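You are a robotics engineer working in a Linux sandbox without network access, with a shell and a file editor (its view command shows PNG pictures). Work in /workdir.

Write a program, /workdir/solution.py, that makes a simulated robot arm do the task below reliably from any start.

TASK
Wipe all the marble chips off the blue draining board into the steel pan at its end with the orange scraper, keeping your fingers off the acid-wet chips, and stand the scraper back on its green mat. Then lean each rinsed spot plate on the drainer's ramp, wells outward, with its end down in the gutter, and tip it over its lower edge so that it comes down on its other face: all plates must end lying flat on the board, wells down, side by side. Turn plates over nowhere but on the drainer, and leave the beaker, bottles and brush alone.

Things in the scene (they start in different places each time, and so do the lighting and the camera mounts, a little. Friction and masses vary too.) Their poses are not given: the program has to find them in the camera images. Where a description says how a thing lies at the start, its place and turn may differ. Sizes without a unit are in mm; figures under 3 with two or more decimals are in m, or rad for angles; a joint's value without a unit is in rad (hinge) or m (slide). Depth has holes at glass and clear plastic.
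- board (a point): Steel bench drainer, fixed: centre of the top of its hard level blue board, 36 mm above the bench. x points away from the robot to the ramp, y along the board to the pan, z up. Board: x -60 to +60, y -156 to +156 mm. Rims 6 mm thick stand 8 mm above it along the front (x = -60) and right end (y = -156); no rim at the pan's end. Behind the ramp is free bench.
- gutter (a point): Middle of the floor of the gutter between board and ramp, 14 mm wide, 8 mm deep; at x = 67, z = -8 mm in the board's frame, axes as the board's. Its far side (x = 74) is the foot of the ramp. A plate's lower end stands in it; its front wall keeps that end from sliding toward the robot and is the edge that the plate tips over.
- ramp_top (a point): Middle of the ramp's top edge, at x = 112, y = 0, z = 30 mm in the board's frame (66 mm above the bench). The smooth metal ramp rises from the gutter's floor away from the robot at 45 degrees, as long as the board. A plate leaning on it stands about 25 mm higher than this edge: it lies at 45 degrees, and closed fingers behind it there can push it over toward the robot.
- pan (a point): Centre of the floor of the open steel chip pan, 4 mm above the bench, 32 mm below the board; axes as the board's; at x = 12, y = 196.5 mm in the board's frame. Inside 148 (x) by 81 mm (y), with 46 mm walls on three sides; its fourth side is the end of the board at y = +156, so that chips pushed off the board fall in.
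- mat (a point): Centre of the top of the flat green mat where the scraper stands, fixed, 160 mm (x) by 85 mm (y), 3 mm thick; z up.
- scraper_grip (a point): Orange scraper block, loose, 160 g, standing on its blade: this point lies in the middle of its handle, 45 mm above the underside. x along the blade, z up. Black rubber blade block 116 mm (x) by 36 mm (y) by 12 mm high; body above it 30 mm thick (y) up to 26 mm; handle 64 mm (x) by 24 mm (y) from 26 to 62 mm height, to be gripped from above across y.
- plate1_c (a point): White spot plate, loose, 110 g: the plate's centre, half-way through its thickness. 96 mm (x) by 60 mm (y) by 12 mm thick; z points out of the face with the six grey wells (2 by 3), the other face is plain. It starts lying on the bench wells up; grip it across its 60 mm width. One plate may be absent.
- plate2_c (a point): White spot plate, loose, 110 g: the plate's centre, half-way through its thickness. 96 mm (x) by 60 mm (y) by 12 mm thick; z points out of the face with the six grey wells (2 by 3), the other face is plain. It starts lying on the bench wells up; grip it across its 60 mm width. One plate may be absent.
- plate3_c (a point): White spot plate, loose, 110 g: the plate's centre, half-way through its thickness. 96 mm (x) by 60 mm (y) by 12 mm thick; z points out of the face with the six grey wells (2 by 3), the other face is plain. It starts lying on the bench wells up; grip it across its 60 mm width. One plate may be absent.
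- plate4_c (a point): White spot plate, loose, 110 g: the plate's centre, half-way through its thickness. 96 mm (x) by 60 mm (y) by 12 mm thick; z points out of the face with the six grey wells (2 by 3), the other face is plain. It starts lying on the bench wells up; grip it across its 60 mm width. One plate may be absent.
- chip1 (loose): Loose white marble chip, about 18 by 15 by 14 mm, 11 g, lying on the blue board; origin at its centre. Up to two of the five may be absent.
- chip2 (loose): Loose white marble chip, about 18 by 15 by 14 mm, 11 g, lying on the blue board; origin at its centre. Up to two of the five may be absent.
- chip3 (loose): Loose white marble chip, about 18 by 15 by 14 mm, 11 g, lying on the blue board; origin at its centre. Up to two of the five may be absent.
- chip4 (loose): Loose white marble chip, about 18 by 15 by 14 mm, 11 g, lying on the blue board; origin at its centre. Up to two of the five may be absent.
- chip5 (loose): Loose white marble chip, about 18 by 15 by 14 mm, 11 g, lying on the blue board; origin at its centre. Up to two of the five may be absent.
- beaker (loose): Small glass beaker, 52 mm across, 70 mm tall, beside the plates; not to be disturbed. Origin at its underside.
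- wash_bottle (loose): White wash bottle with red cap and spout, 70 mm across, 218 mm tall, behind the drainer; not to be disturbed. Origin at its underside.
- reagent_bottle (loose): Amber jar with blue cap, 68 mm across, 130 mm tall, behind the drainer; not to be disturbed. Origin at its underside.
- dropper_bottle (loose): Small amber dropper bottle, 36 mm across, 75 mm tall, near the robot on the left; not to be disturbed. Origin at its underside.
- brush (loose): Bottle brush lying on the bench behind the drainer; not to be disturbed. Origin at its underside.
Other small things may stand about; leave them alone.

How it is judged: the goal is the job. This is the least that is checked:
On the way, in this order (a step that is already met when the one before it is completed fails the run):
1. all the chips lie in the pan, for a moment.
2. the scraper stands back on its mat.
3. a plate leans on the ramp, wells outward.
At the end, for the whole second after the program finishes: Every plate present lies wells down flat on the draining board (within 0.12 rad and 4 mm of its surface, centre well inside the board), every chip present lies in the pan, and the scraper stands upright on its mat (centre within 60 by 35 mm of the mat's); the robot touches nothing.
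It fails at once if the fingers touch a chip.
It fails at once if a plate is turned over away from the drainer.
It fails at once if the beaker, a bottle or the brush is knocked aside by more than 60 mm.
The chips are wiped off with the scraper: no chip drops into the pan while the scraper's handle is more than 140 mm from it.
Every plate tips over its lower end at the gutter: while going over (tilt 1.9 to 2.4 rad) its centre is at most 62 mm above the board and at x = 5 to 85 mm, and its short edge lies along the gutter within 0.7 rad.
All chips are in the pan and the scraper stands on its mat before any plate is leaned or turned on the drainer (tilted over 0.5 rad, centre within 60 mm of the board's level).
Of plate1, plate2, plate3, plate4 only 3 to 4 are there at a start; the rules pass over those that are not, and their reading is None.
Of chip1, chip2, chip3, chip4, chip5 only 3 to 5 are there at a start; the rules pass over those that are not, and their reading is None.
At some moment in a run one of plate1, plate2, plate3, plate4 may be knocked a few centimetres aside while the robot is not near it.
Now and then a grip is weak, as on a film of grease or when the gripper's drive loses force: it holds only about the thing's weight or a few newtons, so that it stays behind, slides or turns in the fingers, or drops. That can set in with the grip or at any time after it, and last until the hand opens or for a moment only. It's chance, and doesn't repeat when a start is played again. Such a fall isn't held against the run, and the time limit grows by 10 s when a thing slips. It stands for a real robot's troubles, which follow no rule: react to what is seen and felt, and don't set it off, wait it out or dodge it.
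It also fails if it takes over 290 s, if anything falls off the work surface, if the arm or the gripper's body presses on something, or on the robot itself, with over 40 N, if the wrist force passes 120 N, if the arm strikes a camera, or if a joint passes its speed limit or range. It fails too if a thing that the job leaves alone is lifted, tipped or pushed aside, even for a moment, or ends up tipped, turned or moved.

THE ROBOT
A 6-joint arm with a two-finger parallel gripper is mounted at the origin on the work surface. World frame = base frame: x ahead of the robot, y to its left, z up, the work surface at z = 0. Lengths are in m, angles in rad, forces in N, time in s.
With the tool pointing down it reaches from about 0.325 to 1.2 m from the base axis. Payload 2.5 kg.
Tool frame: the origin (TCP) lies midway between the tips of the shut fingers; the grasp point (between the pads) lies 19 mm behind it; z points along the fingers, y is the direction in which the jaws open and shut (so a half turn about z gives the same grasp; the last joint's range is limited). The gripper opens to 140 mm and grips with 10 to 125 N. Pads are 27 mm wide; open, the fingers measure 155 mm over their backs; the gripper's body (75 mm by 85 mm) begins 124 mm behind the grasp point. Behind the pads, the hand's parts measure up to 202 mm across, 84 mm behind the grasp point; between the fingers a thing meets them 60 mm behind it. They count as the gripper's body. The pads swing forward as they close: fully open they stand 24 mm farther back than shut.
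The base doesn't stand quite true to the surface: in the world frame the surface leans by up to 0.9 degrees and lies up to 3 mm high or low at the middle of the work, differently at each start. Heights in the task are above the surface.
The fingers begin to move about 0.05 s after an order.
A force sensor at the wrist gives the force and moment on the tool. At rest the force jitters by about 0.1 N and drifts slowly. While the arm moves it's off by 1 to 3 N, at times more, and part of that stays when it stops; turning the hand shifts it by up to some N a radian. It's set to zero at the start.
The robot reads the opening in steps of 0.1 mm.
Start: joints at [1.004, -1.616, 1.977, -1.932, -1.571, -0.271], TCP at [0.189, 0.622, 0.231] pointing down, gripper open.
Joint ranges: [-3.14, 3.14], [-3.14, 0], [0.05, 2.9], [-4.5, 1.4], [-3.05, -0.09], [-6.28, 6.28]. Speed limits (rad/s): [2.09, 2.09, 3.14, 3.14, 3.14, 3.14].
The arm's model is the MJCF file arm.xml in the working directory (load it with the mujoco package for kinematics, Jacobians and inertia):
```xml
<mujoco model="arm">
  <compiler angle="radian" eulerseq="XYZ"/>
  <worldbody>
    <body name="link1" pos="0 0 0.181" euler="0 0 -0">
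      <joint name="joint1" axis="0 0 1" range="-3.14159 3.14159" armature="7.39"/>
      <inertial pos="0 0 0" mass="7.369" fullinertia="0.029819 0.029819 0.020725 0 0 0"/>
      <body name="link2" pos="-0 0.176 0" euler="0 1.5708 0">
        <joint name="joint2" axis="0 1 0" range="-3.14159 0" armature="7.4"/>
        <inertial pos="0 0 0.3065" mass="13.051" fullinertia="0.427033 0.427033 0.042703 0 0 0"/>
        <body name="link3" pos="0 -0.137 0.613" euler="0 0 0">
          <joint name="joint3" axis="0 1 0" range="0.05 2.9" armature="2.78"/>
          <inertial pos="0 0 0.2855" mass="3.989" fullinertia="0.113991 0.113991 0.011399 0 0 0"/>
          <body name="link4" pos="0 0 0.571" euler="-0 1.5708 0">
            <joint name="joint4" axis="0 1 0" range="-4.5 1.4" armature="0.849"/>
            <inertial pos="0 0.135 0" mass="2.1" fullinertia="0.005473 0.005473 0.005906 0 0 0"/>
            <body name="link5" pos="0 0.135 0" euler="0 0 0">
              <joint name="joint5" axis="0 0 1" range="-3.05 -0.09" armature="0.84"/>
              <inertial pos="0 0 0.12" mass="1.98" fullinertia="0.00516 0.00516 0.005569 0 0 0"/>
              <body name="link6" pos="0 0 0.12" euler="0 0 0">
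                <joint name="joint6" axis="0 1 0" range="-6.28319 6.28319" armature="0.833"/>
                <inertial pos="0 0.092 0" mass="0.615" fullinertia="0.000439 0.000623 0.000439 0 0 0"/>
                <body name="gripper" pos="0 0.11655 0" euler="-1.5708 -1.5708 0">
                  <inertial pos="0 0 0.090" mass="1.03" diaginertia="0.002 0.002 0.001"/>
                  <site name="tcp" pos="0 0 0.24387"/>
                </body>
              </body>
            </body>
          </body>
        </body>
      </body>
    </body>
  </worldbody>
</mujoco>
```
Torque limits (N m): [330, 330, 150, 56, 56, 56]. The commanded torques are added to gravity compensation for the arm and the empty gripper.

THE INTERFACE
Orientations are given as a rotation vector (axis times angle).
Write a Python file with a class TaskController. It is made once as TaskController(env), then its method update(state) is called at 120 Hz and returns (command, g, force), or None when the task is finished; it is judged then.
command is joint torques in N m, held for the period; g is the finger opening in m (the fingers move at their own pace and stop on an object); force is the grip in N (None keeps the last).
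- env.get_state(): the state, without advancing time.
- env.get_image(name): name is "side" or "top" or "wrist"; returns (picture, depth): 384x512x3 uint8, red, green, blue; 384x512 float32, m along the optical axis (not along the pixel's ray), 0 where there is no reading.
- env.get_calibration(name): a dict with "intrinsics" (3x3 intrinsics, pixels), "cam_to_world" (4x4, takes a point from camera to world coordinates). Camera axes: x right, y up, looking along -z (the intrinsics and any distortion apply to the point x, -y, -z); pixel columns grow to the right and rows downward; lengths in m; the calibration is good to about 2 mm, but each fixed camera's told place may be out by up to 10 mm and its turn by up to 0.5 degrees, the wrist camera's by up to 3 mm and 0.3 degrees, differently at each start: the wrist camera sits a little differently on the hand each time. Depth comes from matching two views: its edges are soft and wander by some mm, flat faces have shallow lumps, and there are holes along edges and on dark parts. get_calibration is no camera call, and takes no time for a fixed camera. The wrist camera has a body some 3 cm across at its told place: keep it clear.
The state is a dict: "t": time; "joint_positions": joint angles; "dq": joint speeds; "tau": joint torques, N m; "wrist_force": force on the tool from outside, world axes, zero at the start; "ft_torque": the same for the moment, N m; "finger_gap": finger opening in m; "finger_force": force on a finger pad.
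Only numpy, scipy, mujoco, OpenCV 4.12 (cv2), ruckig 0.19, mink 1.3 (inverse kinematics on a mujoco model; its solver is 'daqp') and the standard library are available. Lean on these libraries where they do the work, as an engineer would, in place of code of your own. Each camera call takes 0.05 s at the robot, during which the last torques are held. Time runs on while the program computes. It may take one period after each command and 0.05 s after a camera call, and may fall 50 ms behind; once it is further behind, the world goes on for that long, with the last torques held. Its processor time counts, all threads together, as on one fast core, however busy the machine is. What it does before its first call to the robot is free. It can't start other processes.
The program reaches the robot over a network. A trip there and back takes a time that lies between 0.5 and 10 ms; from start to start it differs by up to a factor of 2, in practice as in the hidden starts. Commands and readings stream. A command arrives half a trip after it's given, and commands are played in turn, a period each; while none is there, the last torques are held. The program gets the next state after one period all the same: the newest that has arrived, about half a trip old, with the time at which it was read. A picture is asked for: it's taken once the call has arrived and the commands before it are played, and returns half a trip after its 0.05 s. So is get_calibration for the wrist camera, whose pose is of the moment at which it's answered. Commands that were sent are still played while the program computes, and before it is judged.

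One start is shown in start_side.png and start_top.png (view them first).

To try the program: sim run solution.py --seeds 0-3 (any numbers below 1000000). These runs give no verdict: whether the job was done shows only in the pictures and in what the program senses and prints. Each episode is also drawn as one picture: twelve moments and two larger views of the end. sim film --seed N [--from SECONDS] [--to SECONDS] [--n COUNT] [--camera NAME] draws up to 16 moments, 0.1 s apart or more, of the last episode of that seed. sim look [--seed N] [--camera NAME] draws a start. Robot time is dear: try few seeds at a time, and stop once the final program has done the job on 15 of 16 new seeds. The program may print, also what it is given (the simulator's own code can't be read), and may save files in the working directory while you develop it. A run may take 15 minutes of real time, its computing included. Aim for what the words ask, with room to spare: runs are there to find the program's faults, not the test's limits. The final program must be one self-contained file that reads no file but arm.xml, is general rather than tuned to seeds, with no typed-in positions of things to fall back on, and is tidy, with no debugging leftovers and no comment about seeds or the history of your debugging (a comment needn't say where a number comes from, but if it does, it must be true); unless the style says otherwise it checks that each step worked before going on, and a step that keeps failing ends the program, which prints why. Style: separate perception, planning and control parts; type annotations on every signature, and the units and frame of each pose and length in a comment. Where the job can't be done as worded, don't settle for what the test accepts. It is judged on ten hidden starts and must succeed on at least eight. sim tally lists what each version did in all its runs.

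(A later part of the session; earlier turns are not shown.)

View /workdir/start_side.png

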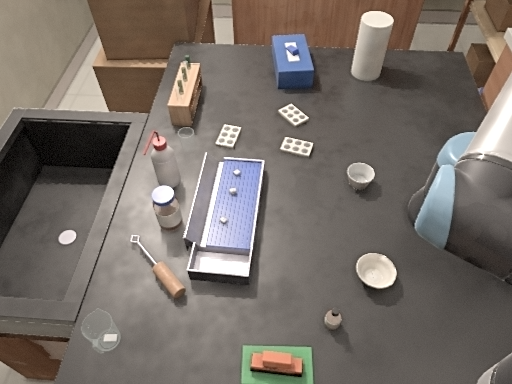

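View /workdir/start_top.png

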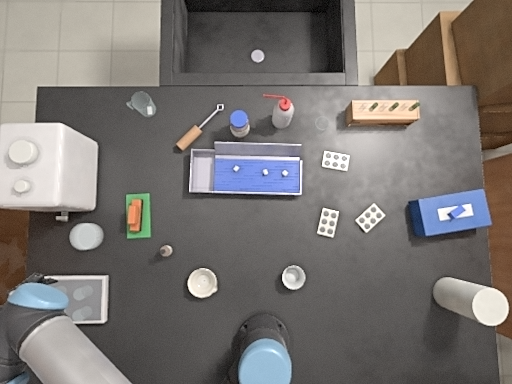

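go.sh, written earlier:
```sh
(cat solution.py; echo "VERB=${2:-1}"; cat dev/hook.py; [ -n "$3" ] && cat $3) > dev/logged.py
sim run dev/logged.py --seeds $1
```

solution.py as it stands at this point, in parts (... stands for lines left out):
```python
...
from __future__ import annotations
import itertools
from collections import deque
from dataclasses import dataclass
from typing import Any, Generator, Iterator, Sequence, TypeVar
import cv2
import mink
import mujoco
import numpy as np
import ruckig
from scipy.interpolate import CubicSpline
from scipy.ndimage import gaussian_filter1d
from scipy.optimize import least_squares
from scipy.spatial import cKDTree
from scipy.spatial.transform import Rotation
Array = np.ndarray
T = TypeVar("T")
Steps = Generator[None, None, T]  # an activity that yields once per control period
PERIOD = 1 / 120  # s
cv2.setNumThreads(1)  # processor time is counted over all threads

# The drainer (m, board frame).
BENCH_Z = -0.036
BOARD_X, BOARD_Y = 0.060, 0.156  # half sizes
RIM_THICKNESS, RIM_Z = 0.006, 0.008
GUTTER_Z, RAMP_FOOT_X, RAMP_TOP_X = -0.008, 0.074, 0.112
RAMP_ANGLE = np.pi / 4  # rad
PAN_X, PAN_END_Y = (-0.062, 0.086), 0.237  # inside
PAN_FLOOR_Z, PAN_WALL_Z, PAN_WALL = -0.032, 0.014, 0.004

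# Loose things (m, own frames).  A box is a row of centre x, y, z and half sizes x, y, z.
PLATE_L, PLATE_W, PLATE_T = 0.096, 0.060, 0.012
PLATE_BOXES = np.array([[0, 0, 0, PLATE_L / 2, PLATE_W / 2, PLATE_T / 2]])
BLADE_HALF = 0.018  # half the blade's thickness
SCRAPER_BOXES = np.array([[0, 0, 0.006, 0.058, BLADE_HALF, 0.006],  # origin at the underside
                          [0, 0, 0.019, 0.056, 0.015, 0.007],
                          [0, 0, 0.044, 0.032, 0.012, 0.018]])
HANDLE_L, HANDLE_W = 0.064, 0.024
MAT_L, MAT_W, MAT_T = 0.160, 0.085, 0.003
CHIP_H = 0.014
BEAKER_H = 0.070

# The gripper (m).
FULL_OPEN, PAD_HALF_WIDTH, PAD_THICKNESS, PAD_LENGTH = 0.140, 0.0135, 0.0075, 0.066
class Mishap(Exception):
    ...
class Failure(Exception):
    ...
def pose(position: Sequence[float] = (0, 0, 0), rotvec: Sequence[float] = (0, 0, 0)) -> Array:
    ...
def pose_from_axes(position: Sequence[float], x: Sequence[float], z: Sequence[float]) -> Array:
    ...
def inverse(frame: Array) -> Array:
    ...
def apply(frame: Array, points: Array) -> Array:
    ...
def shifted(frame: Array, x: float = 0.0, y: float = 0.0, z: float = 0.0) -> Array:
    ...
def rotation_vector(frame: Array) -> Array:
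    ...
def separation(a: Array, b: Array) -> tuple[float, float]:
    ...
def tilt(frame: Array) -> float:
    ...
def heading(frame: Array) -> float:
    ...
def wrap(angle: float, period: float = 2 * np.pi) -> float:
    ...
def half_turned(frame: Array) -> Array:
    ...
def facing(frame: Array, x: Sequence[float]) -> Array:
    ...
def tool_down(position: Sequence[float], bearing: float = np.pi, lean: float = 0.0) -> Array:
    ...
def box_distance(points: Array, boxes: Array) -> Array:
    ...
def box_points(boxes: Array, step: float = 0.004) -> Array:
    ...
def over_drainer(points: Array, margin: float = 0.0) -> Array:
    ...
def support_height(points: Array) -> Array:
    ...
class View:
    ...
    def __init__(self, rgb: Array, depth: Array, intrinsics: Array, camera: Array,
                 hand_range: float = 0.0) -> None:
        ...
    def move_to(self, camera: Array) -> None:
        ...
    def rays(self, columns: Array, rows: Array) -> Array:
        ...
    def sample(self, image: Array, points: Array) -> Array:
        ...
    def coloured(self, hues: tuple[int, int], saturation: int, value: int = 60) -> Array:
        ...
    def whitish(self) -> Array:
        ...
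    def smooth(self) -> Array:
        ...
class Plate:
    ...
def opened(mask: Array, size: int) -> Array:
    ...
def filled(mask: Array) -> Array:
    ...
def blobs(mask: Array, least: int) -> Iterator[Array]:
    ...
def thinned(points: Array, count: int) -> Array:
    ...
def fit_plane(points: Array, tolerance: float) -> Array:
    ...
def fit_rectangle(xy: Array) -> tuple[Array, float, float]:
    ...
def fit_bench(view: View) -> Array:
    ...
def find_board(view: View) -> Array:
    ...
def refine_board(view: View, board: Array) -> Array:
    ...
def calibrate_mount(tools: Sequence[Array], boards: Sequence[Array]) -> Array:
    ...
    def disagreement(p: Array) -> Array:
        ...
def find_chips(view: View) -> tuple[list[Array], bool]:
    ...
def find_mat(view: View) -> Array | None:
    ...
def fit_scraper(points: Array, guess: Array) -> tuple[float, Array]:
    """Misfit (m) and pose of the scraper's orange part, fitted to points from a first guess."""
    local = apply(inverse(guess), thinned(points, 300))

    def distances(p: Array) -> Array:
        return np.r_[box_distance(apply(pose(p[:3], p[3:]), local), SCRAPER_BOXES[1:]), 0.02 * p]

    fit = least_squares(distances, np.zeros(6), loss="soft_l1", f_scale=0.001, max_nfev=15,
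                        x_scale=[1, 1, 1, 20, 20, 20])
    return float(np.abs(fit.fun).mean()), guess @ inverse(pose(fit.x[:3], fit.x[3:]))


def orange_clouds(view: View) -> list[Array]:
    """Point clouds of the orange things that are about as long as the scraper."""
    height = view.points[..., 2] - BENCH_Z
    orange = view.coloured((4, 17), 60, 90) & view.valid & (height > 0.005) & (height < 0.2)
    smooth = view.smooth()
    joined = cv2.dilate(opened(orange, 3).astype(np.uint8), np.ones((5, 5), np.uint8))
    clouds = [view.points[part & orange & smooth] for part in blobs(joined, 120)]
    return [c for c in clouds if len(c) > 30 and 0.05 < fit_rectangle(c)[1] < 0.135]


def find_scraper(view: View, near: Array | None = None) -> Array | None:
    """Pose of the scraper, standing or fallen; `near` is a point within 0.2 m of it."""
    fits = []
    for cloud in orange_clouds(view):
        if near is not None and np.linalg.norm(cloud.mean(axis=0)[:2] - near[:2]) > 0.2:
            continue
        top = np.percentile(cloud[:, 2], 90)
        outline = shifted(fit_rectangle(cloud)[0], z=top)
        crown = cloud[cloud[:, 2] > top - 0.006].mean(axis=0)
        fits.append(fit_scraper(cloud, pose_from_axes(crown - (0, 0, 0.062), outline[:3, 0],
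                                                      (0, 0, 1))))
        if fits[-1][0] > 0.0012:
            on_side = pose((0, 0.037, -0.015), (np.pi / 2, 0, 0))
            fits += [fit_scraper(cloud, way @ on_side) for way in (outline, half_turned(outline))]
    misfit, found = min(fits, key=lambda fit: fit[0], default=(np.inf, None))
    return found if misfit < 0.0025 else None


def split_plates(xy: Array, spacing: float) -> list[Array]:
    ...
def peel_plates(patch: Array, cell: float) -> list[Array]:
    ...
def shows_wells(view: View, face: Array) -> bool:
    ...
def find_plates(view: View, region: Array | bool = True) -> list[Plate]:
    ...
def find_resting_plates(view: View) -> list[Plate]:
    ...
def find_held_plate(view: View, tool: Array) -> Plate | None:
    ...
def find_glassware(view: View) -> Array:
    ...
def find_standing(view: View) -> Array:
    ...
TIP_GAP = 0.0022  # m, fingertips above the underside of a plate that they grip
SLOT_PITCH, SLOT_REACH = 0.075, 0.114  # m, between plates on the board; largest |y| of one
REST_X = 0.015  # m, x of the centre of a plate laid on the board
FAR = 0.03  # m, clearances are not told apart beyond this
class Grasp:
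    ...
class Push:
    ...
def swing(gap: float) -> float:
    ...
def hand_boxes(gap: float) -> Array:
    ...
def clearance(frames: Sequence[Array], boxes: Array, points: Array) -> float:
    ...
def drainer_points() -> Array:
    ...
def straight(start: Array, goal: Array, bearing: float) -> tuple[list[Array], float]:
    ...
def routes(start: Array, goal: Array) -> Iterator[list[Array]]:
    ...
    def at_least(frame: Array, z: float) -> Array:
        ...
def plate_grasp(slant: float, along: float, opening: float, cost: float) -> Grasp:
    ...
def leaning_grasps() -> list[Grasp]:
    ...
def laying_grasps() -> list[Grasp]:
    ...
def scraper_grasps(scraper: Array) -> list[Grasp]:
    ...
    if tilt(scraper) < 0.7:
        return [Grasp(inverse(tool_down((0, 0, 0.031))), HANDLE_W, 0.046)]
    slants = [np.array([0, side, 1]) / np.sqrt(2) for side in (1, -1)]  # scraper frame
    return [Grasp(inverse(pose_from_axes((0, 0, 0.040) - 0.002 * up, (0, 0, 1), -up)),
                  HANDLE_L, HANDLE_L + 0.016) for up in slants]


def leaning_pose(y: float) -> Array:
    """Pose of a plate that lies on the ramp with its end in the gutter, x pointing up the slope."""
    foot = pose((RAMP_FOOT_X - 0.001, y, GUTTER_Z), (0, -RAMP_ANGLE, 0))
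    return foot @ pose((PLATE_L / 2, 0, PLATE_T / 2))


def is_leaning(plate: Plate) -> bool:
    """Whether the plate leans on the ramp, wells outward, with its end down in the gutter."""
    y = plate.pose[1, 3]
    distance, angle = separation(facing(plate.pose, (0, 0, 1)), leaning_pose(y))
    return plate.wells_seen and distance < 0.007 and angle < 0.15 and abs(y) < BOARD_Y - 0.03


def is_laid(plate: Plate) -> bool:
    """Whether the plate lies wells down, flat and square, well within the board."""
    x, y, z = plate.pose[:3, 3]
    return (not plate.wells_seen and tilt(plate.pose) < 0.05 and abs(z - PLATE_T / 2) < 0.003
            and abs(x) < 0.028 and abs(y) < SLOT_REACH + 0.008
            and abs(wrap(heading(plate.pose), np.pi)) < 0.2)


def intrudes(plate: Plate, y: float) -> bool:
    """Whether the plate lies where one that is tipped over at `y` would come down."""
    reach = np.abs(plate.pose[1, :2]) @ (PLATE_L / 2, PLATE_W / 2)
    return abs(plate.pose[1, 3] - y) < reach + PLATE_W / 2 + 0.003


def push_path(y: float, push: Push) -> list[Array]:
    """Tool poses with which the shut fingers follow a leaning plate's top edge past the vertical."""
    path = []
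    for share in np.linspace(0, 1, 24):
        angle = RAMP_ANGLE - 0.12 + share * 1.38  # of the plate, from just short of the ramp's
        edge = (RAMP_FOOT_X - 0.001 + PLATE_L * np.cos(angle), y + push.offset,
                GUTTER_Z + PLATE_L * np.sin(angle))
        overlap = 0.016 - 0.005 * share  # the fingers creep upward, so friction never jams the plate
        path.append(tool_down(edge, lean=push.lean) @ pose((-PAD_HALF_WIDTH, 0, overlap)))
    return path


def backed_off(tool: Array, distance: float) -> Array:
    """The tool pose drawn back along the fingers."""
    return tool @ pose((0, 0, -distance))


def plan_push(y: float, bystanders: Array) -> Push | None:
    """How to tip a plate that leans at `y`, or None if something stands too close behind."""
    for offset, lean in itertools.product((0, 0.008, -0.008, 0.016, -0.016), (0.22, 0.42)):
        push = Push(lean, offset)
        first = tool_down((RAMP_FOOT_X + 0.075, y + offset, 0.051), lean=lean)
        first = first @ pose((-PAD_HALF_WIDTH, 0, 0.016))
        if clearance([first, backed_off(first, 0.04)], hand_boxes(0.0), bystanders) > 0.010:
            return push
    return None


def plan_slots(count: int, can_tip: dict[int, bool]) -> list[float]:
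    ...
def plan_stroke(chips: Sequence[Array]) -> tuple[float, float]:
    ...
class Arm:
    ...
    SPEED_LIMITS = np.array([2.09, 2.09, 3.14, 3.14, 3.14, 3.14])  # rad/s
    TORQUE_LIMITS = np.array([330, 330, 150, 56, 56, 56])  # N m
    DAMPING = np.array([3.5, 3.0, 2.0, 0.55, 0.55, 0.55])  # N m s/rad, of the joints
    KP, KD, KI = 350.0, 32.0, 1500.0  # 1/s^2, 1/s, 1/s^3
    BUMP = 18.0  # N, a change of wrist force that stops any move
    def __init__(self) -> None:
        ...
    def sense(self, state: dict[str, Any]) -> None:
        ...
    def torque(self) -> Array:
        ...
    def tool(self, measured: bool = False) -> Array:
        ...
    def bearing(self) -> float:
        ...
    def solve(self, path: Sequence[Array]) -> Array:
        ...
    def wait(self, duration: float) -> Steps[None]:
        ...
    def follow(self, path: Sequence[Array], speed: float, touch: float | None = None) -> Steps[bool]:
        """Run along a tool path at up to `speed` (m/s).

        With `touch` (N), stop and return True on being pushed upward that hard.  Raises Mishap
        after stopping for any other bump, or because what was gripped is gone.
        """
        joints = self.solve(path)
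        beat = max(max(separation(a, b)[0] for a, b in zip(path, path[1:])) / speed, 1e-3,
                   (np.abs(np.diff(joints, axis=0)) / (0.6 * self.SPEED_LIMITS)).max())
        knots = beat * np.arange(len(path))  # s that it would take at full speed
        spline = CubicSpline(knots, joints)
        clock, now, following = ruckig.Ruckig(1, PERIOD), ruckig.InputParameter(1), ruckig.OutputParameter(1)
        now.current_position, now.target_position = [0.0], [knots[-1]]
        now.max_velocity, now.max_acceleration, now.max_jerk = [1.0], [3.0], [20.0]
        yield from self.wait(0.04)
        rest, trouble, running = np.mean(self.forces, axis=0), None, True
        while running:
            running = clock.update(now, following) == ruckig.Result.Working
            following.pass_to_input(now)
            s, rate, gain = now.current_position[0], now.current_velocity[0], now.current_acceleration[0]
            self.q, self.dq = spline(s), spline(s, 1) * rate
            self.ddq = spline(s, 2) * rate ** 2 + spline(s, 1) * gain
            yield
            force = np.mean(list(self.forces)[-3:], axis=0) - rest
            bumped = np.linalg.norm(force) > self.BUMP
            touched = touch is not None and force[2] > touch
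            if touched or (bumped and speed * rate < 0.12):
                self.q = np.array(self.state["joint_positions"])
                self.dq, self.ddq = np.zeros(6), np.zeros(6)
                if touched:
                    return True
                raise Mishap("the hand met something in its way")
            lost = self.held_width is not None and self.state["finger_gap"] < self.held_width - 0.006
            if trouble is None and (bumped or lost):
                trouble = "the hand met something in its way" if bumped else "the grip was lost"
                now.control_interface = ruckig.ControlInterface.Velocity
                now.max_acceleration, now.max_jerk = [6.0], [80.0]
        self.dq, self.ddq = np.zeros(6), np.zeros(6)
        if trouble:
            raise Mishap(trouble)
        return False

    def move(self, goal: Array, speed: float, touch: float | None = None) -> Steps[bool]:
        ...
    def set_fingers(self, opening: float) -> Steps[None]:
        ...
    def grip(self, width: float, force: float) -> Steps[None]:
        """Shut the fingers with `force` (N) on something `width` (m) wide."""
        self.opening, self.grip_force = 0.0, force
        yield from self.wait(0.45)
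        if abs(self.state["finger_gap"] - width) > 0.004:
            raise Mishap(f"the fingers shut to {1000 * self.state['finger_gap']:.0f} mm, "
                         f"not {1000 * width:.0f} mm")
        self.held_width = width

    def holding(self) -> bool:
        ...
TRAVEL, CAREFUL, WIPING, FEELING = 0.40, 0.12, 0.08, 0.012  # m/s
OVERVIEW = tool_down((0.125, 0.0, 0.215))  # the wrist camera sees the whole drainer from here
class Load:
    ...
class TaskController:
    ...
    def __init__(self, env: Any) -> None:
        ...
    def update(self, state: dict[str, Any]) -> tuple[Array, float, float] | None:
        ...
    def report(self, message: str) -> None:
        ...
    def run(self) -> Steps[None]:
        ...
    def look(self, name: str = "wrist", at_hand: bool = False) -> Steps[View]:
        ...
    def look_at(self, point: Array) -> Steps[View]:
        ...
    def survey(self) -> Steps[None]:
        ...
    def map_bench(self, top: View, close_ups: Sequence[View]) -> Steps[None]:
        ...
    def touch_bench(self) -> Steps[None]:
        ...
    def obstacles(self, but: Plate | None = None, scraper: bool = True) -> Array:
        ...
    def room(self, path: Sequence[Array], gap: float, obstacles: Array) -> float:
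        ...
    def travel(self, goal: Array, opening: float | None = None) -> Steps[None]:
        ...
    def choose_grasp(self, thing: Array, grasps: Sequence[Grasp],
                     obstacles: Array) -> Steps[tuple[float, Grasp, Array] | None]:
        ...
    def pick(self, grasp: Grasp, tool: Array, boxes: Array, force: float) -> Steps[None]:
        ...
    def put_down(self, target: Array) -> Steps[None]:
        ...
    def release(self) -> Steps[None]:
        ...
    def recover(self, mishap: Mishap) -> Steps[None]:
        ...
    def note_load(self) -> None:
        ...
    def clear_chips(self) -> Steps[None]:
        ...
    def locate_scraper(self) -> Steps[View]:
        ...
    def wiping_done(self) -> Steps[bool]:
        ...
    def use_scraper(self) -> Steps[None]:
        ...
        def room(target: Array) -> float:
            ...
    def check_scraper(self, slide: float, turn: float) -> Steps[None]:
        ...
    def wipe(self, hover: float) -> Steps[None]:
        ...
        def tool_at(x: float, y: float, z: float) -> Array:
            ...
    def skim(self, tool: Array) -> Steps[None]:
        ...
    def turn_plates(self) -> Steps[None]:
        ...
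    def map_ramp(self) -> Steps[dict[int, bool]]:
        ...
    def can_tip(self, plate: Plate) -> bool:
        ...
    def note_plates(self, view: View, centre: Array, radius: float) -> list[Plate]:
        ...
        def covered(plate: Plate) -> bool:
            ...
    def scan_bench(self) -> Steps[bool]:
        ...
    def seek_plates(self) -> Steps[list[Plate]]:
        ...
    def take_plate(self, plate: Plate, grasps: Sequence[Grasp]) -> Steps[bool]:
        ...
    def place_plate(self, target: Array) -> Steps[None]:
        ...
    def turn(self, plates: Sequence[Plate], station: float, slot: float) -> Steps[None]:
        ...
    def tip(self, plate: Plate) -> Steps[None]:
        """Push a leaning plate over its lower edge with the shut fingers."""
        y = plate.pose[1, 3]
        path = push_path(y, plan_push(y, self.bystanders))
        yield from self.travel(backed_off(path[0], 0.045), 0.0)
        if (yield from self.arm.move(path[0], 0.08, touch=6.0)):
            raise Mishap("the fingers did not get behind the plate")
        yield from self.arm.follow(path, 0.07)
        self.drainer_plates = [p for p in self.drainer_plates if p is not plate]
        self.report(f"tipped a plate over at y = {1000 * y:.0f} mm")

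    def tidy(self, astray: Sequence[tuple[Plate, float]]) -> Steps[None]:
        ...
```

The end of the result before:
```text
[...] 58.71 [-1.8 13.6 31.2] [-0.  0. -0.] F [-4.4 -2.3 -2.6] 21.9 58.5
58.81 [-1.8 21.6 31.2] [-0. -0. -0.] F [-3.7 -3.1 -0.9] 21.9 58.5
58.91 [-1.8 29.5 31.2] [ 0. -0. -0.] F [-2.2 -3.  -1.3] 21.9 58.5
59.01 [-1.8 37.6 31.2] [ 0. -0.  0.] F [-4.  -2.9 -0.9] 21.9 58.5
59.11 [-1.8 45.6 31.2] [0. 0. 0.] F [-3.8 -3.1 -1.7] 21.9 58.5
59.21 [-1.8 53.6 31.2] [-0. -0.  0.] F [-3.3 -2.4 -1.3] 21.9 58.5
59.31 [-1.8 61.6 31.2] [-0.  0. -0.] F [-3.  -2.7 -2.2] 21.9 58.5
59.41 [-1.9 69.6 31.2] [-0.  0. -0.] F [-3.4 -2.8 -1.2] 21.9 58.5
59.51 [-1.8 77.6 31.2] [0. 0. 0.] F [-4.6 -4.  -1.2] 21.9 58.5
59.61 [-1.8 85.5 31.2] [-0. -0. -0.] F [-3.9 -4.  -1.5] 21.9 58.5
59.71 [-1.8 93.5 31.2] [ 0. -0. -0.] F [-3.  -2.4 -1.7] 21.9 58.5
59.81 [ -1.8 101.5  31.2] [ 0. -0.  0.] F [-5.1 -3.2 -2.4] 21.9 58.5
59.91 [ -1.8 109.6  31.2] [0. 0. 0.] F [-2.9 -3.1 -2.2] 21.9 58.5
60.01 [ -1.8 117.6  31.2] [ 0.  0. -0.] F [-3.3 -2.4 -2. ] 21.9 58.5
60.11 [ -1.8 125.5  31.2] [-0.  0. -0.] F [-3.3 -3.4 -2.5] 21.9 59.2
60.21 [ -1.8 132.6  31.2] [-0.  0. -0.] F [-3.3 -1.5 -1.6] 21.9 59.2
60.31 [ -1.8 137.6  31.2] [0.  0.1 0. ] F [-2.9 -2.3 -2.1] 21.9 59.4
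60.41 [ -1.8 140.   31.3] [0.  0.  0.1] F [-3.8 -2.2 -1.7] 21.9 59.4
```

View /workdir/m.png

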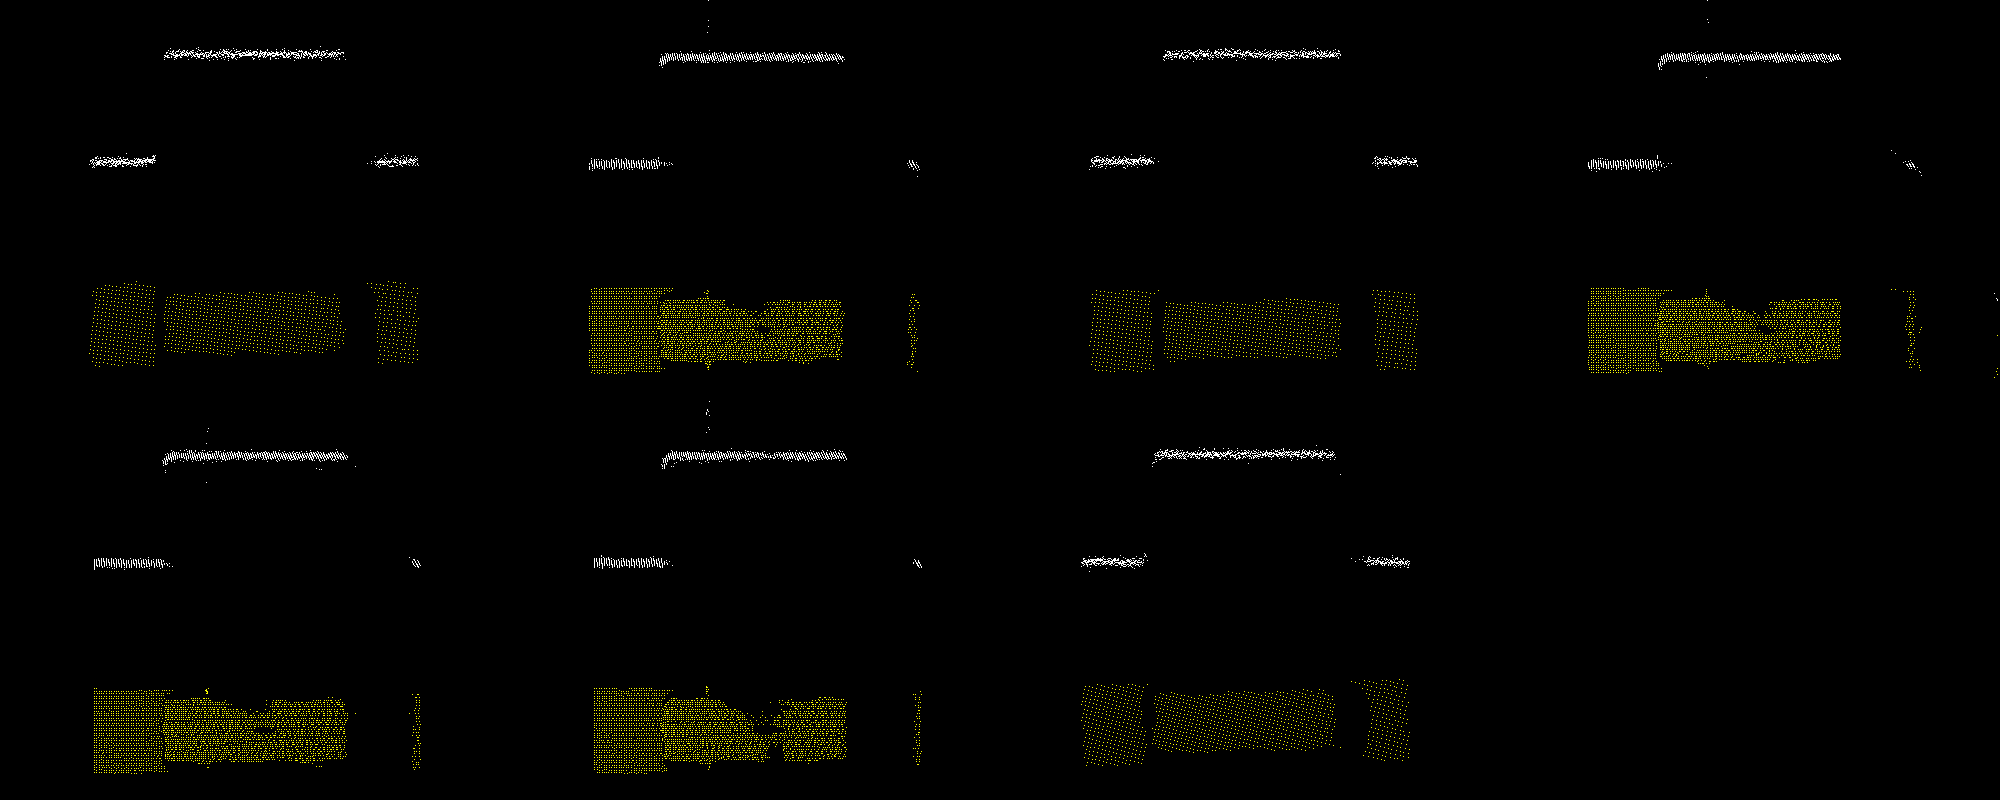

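```bash
cd /workdir; cat > dev/ed.py <<'E'
s=open('solution.py').read()
def rep(a,b):
    global s
    assert s.count(a)==1,(s.count(a),a)
    s=s.replace(a,b)
def between(a,b,new):
    global s
    i=s.index(a);j=s.index(b,i);s=s[:i]+new+s[j:]
def save(): open('solution.py','w').write(s)
E
python - <<'E'
exec(open('dev/ed.py').read())
rep('''    return float(np.abs(fit.fun).mean()), guess @ inverse(pose(fit.x[:3], fit.x[3:]))
''','''    scraper = guess @ inverse(pose(fit.x[:3], fit.x[3:]))
    local = apply(inverse(scraper), points)
    crown = local[(np.abs(local - (0, 0, SCRAPER_H)) < (0.04, 0.02, 0.003)).all(axis=1), :2]
    if len(crown) > 60:  # flat faces leave the fit some play, which the handle's outline takes up
        low, high = np.percentile(crown, (1, 99), axis=0)
        if (high - low > (HANDLE_L - 0.010, HANDLE_W - 0.008)).all():
            scraper = scraper @ pose((*(low + high) / 2, 0))
    return float(np.minimum(np.abs(fit.fun), 0.01).mean()), scraper
''')
rep("HANDLE_L, HANDLE_W = 0.064, 0.024","HANDLE_L, HANDLE_W, SCRAPER_H = 0.064, 0.024, 0.062")
rep("crown - (0, 0, 0.062)","crown - (0, 0, SCRAPER_H)")
between("    clouds = [view.points[part & orange & smooth]","def find_scraper",'''    clouds = []
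    for part in blobs(joined, 120):
        cloud = view.points[part & orange & smooth]
        if len(cloud) > 30:
            spread = np.linalg.norm(cloud - np.median(cloud, axis=0), axis=1)
            if 0.022 < np.percentile(spread, 95) < 0.085:
                clouds.append(cloud[spread < 0.09])
    return clouds


''')
rep("RAMP_ANGLE = np.pi / 4  # rad\n","RAMP_TOP_Z = GUTTER_Z + RAMP_TOP_X - RAMP_FOOT_X\n")
between("def leaning_pose","def is_laid",'''def leaning_pose(y: float) -> Array:
    """Pose of a plate that leans on the ramp with its end in the gutter, x pointing up the slope.

    Its foot stands midway between the ramp's foot and where the gutter's front wall would stop it.
    """
    foot_x = RAMP_FOOT_X - 0.004
    slope = np.arctan2(RAMP_TOP_Z - GUTTER_Z, RAMP_TOP_X - foot_x)
    return pose((foot_x, y, GUTTER_Z), (0, -slope, 0)) @ pose((PLATE_L / 2, 0, PLATE_T / 2))


def is_leaning(plate: Plate) -> bool:
    """Whether the plate leans on the ramp, wells outward, with its end down in the gutter."""
    y = plate.pose[1, 3]
    distance, angle = separation(facing(plate.pose, (0, 0, 1)), leaning_pose(y))
    return plate.wells_seen and distance < 0.006 and angle < 0.10 and abs(y) < BOARD_Y - 0.03


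''')
between("def push_path","def backed_off",'''def push_pose(y: float, push: Push, share: float) -> Array:
    """Tool pose part way (0 to 1) through tipping the plate that leans at `y`.

    The side of the shut fingers follows the plate's top edge past the vertical, while its foot
    stays against the gutter's front wall.  They start clear of the plate, and creep upward
    along it so that friction lifts the edge and cannot wedge it.
    """
    angle = 0.66 + 1.38 * share  # rad, slope of the plate
    foot_x = BOARD_X + PLATE_T * np.sin(angle) * min(1.0, -GUTTER_Z / PLATE_T / abs(np.cos(angle)))
    edge = (foot_x + PLATE_L * np.cos(angle), y + push.offset, GUTTER_Z + PLATE_L * np.sin(angle))
    standoff = 0.008 * max(0.0, 1 - share / 0.15) ** 2
    overlap = 0.020 - 0.008 * share
    return tool_down(edge, lean=push.lean) @ pose((-PAD_HALF_WIDTH - standoff, 0, overlap))


''')
between("        first = tool_down((RAMP_FOOT_X + 0.075","        if clearance([first","        first = push_pose(y, push, 0.0)\n")
rep('''        path = push_path(y, plan_push(y, self.bystanders))
''','''        push = plan_push(y, self.bystanders)
        path = [push_pose(y, push, share) for share in np.linspace(0, 1, 30)]
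''')
rep("backed_off(path[0], 0.045)","backed_off(path[0], 0.055)")
rep('''        if abs(self.state["finger_gap"] - width) > 0.004:''','''        if not -0.007 < self.state["finger_gap"] - width < 0.004:  # the pads give a little''')
rep('''        self.held_width = width
''','''        self.held_width = min(width - 0.002, self.state["finger_gap"])
''')
rep('''            lost = self.held_width is not None and self.state["finger_gap"] < self.held_width - 0.006
''','''            lost = self.held_width is not None and not self.holding()
''')
save()
E
time bash dev/go.sh 0,13,35,36
```

```text
seed 0: ran (141.67 s, 1.31 s of it while the program computed)
  peaks (forces smoothed over 0.04 s; joint_speed as a share of its limit): {'wrist_N': 18.24, 'joint_speed': 0.6}
  printed:
    id 41804
    touch dz -2.9 board [544.5, 183.4, 39.8, 0.5, -6.3]
      12.9 s  found 5 chips and 3 plates
      14.2 s     pick [-161.0, 295.5, -2.8, 179.8, -172.6] open 0.046 cost 0.0000
      23.5 s     skim [2.0, -135.0, 0.6, 0.0, 0.0]
      30.7 s     hold shift [0.0, 0.0, 0.0, 0.0, -0.0]
      33.1 s     release off target [0.0, 0.0, -0.5, 0.0, -0.0]
      36.9 s  the chips are in the pan and the scraper is on its mat
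    ............................................................................. [0.075, 0.0, -0.075]
      40.0 s     seen [([-28.1, -463.1, -30.5, 0.1, 165.3], True), ([77.7, -616.2, -30.5, 0.1, 18.6], True)]
      40.0 s     pick [70.8, -618.5, -31.4, 154.8, -161.5] open 0.076 cost 0.0000
      46.8 s     hold shift [0.0, -0.0, 0.0, 0.0, -0.0]
      48.7 s     release off target [0.2, -0.0, 0.2, 0.0, -0.0]
      50.6 s     seen [([99.8, 74.1, 27.8, 40.1, -179.8], True)]
      53.9 s  the hand met something in its way; looking again
      56.1 s     seen [([98.4, 74.0, 28.7, 34.6, -179.6], True), ([95.8, -292.7, -30.0, 0.3, 70.2], True)]
      56.2 s     pick [92.9, 74.0, 23.7, 170.6, -179.7] open 0.076 cost 0.0000
      60.9 s     hold shift [-2.6, 0.1, -1.8, 0.8, 0.3]
      62.8 s     release off target [-0.3, 0.0, -0.3, 0.0, 0.0]
      64.7 s     seen [([99.6, 74.5, 27.6, 40.1, 0.2], True)]
      68.0 s  the hand met something in its way; looking again
      70.2 s     seen [([97.7, 74.2, 28.1, 34.8, -179.9], True), ([95.5, -292.7, -29.9, 0.2, -111.4], True)]
      70.2 s     pick [92.3, 74.2, 23.1, 170.4, -179.9] open 0.076 cost 0.0000
      74.9 s     hold shift [0.0, 0.0, 0.0, 0.0, 0.0]
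      76.7 s     release off target [1.1, 0.0, 1.2, 0.0, 0.0]
      78.6 s     seen [([99.6, 73.8, 27.6, 40.0, 179.9], True)]
      81.9 s  the hand met something in its way; looking again
      84.1 s     seen [([98.5, 74.1, 28.6, 35.1, -178.8], True), ([95.7, -292.4, -29.9, 0.1, -110.2], True)]
      84.2 s     pick [93.0, 74.0, 23.6, 170.1, -179.0] open 0.076 cost 0.0000
      88.9 s     hold shift [0.0, 0.0, 0.0, 0.0, 0.0]
      90.6 s     release off target [1.2, 0.0, 1.4, 0.0, 0.0]
      92.6 s     seen [([99.6, 73.9, 27.7, 40.0, -0.0], True)]
      95.8 s  the hand met something in its way; looking again
      98.1 s     seen [([97.8, 73.5, 28.1, 35.4, 179.2], True), ([95.8, -292.8, -29.9, 0.2, -110.5], True)]
      98.1 s     pick [92.4, 73.6, 23.1, 169.9, 179.3] open 0.076 cost 0.0000
     102.8 s     hold shift [-2.9, -0.7, -4.6, 1.0, 1.0]
     104.7 s     release off target [-0.5, -0.0, -0.6, 0.0, -0.0]
     106.6 s     seen [([99.1, 75.0, 27.3, 40.0, 1.1], True)]
     109.9 s  the hand met something in its way; looking again
     112.1 s     seen [([98.4, 73.9, 28.5, 35.2, -178.9], True), ([95.5, -291.9, -30.0, 0.2, 68.5], True)]
     112.2 s     pick [92.9, 73.8, 23.5, 170.0, -179.1] open 0.076 cost 0.0000
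     116.8 s     hold shift [-2.1, -0.9, -2.1, 2.1, -0.4]
     118.8 s     release off target [-0.4, 0.0, -0.4, 0.0, 0.0]
     120.7 s     seen [([99.2, 75.3, 27.2, 40.1, -0.1], True)]
     124.0 s  the hand met something in its way; looking again
     126.2 s     seen [([98.3, 74.7, 28.6, 34.6, 179.5], True), ([95.9, -291.7, -29.9, 0.2, 69.9], True)]
     126.2 s     pick [92.8, 74.8, 23.6, 170.6, 179.6] open 0.076 cost 0.0000
     130.9 s     hold shift [0.0, 0.0, 0.0, 0.0, 0.0]
     132.8 s     release off target [1.1, 0.0, 1.2, 0.0, -0.0]
     134.8 s     seen [([99.3, 74.4, 27.4, 40.0, -179.8], True)]
     138.0 s  the hand met something in its way; looking again
     140.2 s     seen [([99.1, 74.6, 29.0, 35.3, -179.7], True), ([95.8, -292.3, -30.0, 0.1, 70.1], True)]
     140.2 s  giving up: the plates keep going wrong
seed 13: ran (141.8 s, 1.8 s of it while the program computed)
  peaks (forces smoothed over 0.04 s; joint_speed as a share of its limit): {'wrist_N': 18.31, 'joint_speed': 0.6}
  printed:
    id 16095
    touch dz -0.7 board [562.4, 91.2, 36.0, 0.6, -3.2]
      13.1 s  found 3 chips and 4 plates
      14.6 s     pick [-111.5, 377.1, -1.9, 179.7, 170.1] open 0.046 cost 0.0000
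      18.2 s  the grip was lost; looking again
      22.1 s     pick [-111.8, 375.8, -2.0, 179.7, 169.9] open 0.046 cost 0.0000
      32.0 s     skim [2.1, -125.4, 1.4, 0.0, 0.0]
      39.1 s     hold shift [0.0, 0.0, 0.0, 0.0, -0.0]
      41.5 s     release off target [0.1, 0.1, 0.4, 0.0, -0.0]
      45.4 s  the chips are in the pan and the scraper is on its mat
    XXXXX..................XXXXXXXXXXXXXXX....................................... [-0.039, -0.114, 0.111, 0.036]
      48.1 s     seen [([-64.6, -385.3, -29.8, 0.0, -65.7], True), ([82.9, -416.5, -29.7, 0.0, 111.3], True), ([123.1, -276.8, -29.8, 0.1, -75.9], True)]
      48.1 s     pick [85.5, -423.3, -30.7, 154.8, -68.7] open 0.076 cost 0.0000
      57.0 s     hold shift [-0.2, -0.6, -2.5, 1.4, 0.3]
      58.7 s     release off target [0.5, 0.0, 0.6, 0.0, 0.0]
      60.7 s     seen [([100.5, 110.2, 29.1, 40.2, 179.5], True)]
      65.8 s  tipped a plate over at y = 110 mm
      67.1 s     seen [([-79.2, -248.4, -30.0, 0.0, 3.8], True), ([-57.4, -332.5, -29.9, 0.0, -68.2], True), ([17.2, 109.7, 5.9, 0.1, 1.6], False), ([122.8, -277.1, -29.9, 0.2, 104.7], True)]
      67.2 s     pick [17.2, 109.8, -1.1, 179.9, -178.4] open 0.067 cost 0.0000
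      72.4 s     hold shift [0.0, 0.0, 0.0, 0.0, -0.0]
      74.2 s     release off target [0.0, -0.0, 0.4, 0.0, -0.0]
      75.2 s  laid a plate at y = -39 mm
      76.5 s     seen [([-78.2, -248.3, -29.9, 0.1, 4.0], True), ([-57.4, -334.3, -30.0, 0.1, -68.0], True), ([15.1, -39.4, 6.0, 0.1, 179.2], False), ([122.3, -277.0, -29.9, 0.2, 104.6], True)]
      78.2 s     seen [([-78.8, -249.1, -29.8, 0.0, 4.2], True), ([-58.0, -333.3, -29.8, 0.0, -64.8], True), ([122.0, -277.4, -29.7, 0.3, 103.0], True)]
      78.5 s     pick [-102.3, -250.8, -33.2, 165.1, 4.2] open 0.067 cost 0.0150
      86.7 s     hold shift [-2.6, -0.1, -0.3, 0.2, 1.3]
      88.5 s     release off target [0.4, 0.0, 0.4, 0.0, 0.0]
      90.6 s     seen [([14.6, -40.0, 6.0, 0.0, 179.3], False), ([99.9, 109.6, 28.6, 40.0, -0.3], True)]
      93.9 s  the hand met something in its way; looking again
      96.2 s     seen [([99.4, 109.2, 29.1, 35.3, -0.2], True), ([15.1, -39.5, 6.0, 0.1, 179.5], False), ([-59.8, -333.5, -30.0, 0.1, 113.9], True), ([123.2, -276.6, -29.9, 0.2, -74.6], True)]
      96.3 s     pick [105.4, 109.2, 32.2, 170.0, 179.8] open 0.076 cost 0.0035
     101.0 s  the plate is not in the hand as it should be; looking again
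     104.5 s     release off target [-0.7, -1.8, 2.6, 6.9, -0.2]
     106.7 s     seen [([99.4, 109.2, 29.1, 35.4, 178.7], True), ([14.4, -40.0, 5.9, 0.0, 179.9], False), ([-58.8, -334.1, -30.0, 0.0, 114.2], True), ([123.1, -276.4, -29.9, 0.2, 105.8], True)]
     106.8 s     pick [105.4, 109.1, 32.2, 169.8, 179.1] open 0.076 cost 0.0035
     111.5 s  the plate is not in the hand as it should be; looking again
     115.0 s     release off target [-0.6, -1.7, 2.5, 6.8, -1.0]
     117.2 s     seen [([14.1, -40.0, 6.0, 0.3, -0.8], False), ([100.2, 107.5, 29.4, 36.7, 178.6], True), ([-58.6, -332.5, -30.0, 0.1, 114.5], True), ([123.0, -278.0, -29.9, 0.2, 104.8], True)]
     120.7 s  the hand met something in its way; looking again
     123.0 s     seen [([100.9, 107.6, 29.7, 38.3, -1.2], True), ([-58.9, -333.3, -30.0, 0.1, 113.2], True), ([15.0, -39.5, 6.0, 0.1, -0.4], False), ([123.1, -276.6, -29.9, 0.2, -75.2], True)]
     126.5 s  the hand met something in its way; looking again
     128.8 s     seen [([15.1, -39.4, 6.0, 0.1, -1.0], False), ([100.1, 108.1, 29.0, 38.6, -0.8], True), ([-59.0, -333.0, -30.0, 0.1, -66.1], True), ([122.7, -276.4, -29.9, 0.2, -75.5], True)]
     132.3 s  the hand met something in its way; looking again
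     134.6 s     seen [([100.8, 108.3, 29.5, 38.4, -0.7], True), ([15.8, -39.7, 6.0, 0.1, -179.5], False), ([-58.2, -333.3, -30.0, 0.2, -66.2], True), ([122.2, -277.6, -30.0, 0.3, 105.8], True)]
     138.1 s  the hand met something in its way; looking again
     140.4 s     seen [([13.8, -40.5, 6.0, 0.1, 179.2], False), ([-59.2, -334.2, -29.9, 0.2, 113.8], True), ([100.3, 108.6, 29.1, 38.4, 179.9], True), ([122.9, -276.9, -29.9, 0.3, 104.7], True)]
     140.4 s  giving up: the plates keep going wrong
seed 35: ran (91.92 s, 1.57 s of it while the program computed)
  peaks (forces smoothed over 0.04 s; joint_speed as a share of its limit): {'wrist_N': 18.23, 'joint_speed': 0.6}
  printed:
    id 11367
    touch dz 1.5 board [579.1, 26.4, 36.5, 0.4, 6.4]
      12.8 s  found 4 chips and 3 plates
      14.3 s     pick [-91.9, 395.4, -2.3, 179.0, -176.9] open 0.046 cost 0.0000
      23.1 s     skim [2.0, -91.3, 1.2, 0.0, 0.0]
      29.5 s     hold shift [0.0, 0.0, 0.0, 0.0, -0.0]
      31.9 s     release off target [-0.0, 0.0, 0.0, 0.0, -0.0]
      35.8 s  the chips are in the pan and the scraper is on its mat
    .............XXXXXXXXXXXXXXXXXXXXXX.......................................... [0.072, -0.003, -0.078]
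      38.5 s     seen [([-207.6, -236.9, -30.0, 0.1, 99.9], True), ([-32.5, -275.0, -30.1, 0.2, -148.6], True)]
      38.5 s     pick [-208.9, -229.7, -31.0, 154.8, 99.9] open 0.076 cost 0.0000
      47.3 s     hold shift [0.0, 0.0, 0.0, 0.0, -0.0]
      49.1 s     release off target [0.7, -0.0, 0.8, 0.0, 0.0]
      51.0 s     seen [([100.1, 72.3, 28.7, 40.2, 179.7], True)]
      54.3 s  the hand met something in its way; looking again
      56.5 s     seen [([-31.2, -275.8, -30.0, 0.2, 30.2], True), ([99.5, 71.9, 29.0, 38.1, 0.5], True)]
      60.0 s  the hand met something in its way; looking again
      62.2 s     seen [([-31.8, -275.9, -30.0, 0.1, -149.8], True), ([99.9, 71.5, 29.4, 37.7, 0.2], True)]
      65.6 s  the hand met something in its way; looking again
      67.8 s     seen [([-31.2, -274.8, -29.9, 0.3, -148.8], True), ([99.6, 72.3, 29.2, 37.5, 1.0], True)]
      71.2 s  the hand met something in its way; looking again
      73.5 s     seen [([-30.1, -275.3, -30.0, 0.2, 31.0], True), ([99.5, 72.0, 29.2, 37.5, 180.0], True)]
      76.8 s  the hand met something in its way; looking again
      79.1 s     seen [([-30.4, -275.8, -30.0, 0.1, 31.0], True), ([99.9, 71.5, 29.5, 37.6, 179.8], True)]
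      82.5 s  the hand met something in its way; looking again
      84.7 s     seen [([-31.1, -275.3, -30.0, 0.2, -149.0], True), ([99.5, 71.7, 29.1, 37.7, -179.3], True)]
      88.1 s  the hand met something in its way; looking again
      90.3 s     seen [([-30.2, -275.5, -29.9, 0.1, -149.4], True), ([99.5, 70.9, 29.2, 37.5, 0.2], True)]
      90.3 s  giving up: the plates keep going wrong
seed 36: ran (134.3 s, 1.45 s of it while the program computed)
  peaks (forces smoothed over 0.04 s; joint_speed as a share of its limit): {'wrist_N': 17.49, 'joint_speed': 0.6}
  printed:
    id 55287
    touch dz 2.4 board [505.4, 77.8, 37.8, 0.6, -1.2]
      12.7 s  found 5 chips and 4 plates
      14.2 s     pick [-76.7, 409.1, -1.8, 179.8, -167.2] open 0.046 cost 0.0000
      23.8 s     skim [2.2, -162.5, 9.4, 0.0, -0.0]
      27.3 s     skim [2.1, -135.0, 1.5, 0.0, 0.0]
      34.4 s     hold shift [0.0, 0.0, 0.0, 0.0, -0.0]
      36.7 s     release off target [0.1, 0.0, 0.5, 0.0, -0.0]
      41.4 s  the chips are in the pan and the scraper is on its mat
    ............................................................................. [0.111, 0.036, -0.039, -0.114]
      44.2 s     seen [([-5.8, -331.8, -29.5, 0.1, 52.5], True), ([3.3, -498.9, -29.6, 0.1, 112.9], True)]
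      44.2 s     pick [0.4, -492.1, -30.5, 154.7, 112.9] open 0.076 cost 0.0000
      48.2 s  the grip was lost; looking again
      51.5 s     seen [([-5.0, -332.0, -29.9, 0.1, 53.1], True), ([133.9, -373.7, -29.8, 0.2, 78.8], True), ([171.3, -184.0, -29.9, 0.2, 81.0], True)]
      53.2 s     seen [([2.7, -500.1, -29.6, 0.0, 113.4], True), ([-5.1, -330.8, -29.6, 0.0, 53.5], True), ([133.2, -373.9, -29.7, 0.1, -101.5], True)]
      53.2 s     pick [-9.4, -336.7, -30.5, 154.8, -126.5] open 0.076 cost 0.0000
      57.0 s  the grip was lost; looking again
      59.9 s     seen [([-5.5, -330.2, -29.9, 0.1, -125.6], True), ([133.9, -373.3, -29.9, 0.1, 78.0], True), ([167.5, -230.2, -29.9, 0.3, 79.7], True)]
      61.6 s     seen [([2.1, -500.7, -29.6, 0.1, -66.6], True), ([-6.0, -329.6, -29.5, 0.1, 53.9], True), ([134.4, -373.0, -29.6, 0.0, 78.2], True)]
      61.6 s     pick [-10.3, -335.5, -30.5, 154.8, -126.1] open 0.076 cost 0.0000
      67.6 s     hold shift [0.0, -0.0, 0.0, 0.0, -0.0]
      69.4 s     release off target [1.1, -0.1, 1.2, 0.0, -0.0]
      71.3 s     seen [([100.1, 111.1, 29.0, 40.1, 0.7], True)]
      74.6 s  the hand met something in its way; looking again
      76.9 s     seen [([98.3, 109.6, 28.6, 35.3, -0.1], True), ([134.1, -373.9, -29.9, 0.1, 79.4], True), ([167.5, -229.6, -29.9, 0.2, 80.4], True)]
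      76.9 s     pick [92.9, 109.6, 23.6, 169.9, 180.0] open 0.076 cost 0.0000
      81.7 s     hold shift [0.0, 0.0, 0.0, 0.0, -0.0]
      83.4 s     release off target [1.4, 0.0, 1.5, 0.0, 0.0]
      85.3 s     seen [([100.1, 111.0, 29.0, 40.1, -179.3], True)]
      88.6 s  the hand met something in its way; looking again
      90.9 s     seen [([99.0, 109.4, 29.1, 35.2, 179.5], True), ([133.3, -374.0, -29.8, 0.1, -102.2], True), ([167.4, -230.5, -30.0, 0.2, 80.3], True)]
      90.9 s     pick [105.0, 109.3, 32.2, 170.0, 179.6] open 0.076 cost 0.0035
      95.6 s     hold shift [0.0, 0.0, 0.0, 0.0, -0.0]
      97.3 s     release off target [1.3, 0.0, 1.4, 0.0, -0.0]
      99.3 s     seen [([100.4, 110.3, 29.3, 40.2, -0.0], True)]
     102.5 s  the hand met something in its way; looking again
     104.8 s     seen [([98.5, 110.8, 28.9, 35.4, 179.3], True), ([133.2, -374.2, -29.9, 0.2, -101.4], True), ([167.6, -230.6, -29.9, 0.3, 79.4], True)]
     104.8 s     pick [93.1, 110.9, 23.9, 169.8, 179.5] open 0.076 cost 0.0000
     109.6 s     hold shift [0.0, 0.0, 0.0, 0.0, -0.0]
     111.3 s     release off target [1.4, 0.0, 1.5, 0.0, 0.0]
     113.3 s     seen [([100.2, 110.1, 29.1, 40.1, -0.3], True)]
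     116.5 s  the hand met something in its way; looking again
     118.8 s     seen [([98.4, 109.7, 28.8, 35.2, -0.7], True), ([133.6, -373.6, -29.9, 0.1, -101.6], True), ([166.6, -230.1, -30.0, 0.3, 81.2], True)]
     118.8 s     pick [93.0, 109.8, 23.8, 170.0, 179.5] open 0.076 cost 0.0000
     123.6 s     hold shift [0.0, 0.0, 0.0, 0.0, -0.0]
     125.4 s     release off target [1.2, 0.0, 1.4, 0.0, 0.0]
     127.4 s     seen [([99.9, 111.2, 28.9, 40.1, 0.1], True)]
     130.7 s  the hand met something in its way; looking again
     132.9 s     seen [([99.1, 110.0, 29.0, 36.3, 179.0], True), ([133.9, -373.7, -29.9, 0.2, 78.3], True), ([167.5, -230.3, -29.9, 0.3, 79.9], True)]
     132.9 s  giving up: the plates keep going wrong
seed 0 drawn, picture: /workdir/pics/film_12_0.png
seed 13 drawn, picture: /workdir/pics/film_12_13.png
seed 35 drawn, picture: /workdir/pics/film_12_35.png
seed 36 drawn, picture: /workdir/pics/film_12_36.png
4 run

real	5m14.063s
user	0m0.076s
sys	0m0.032s
```

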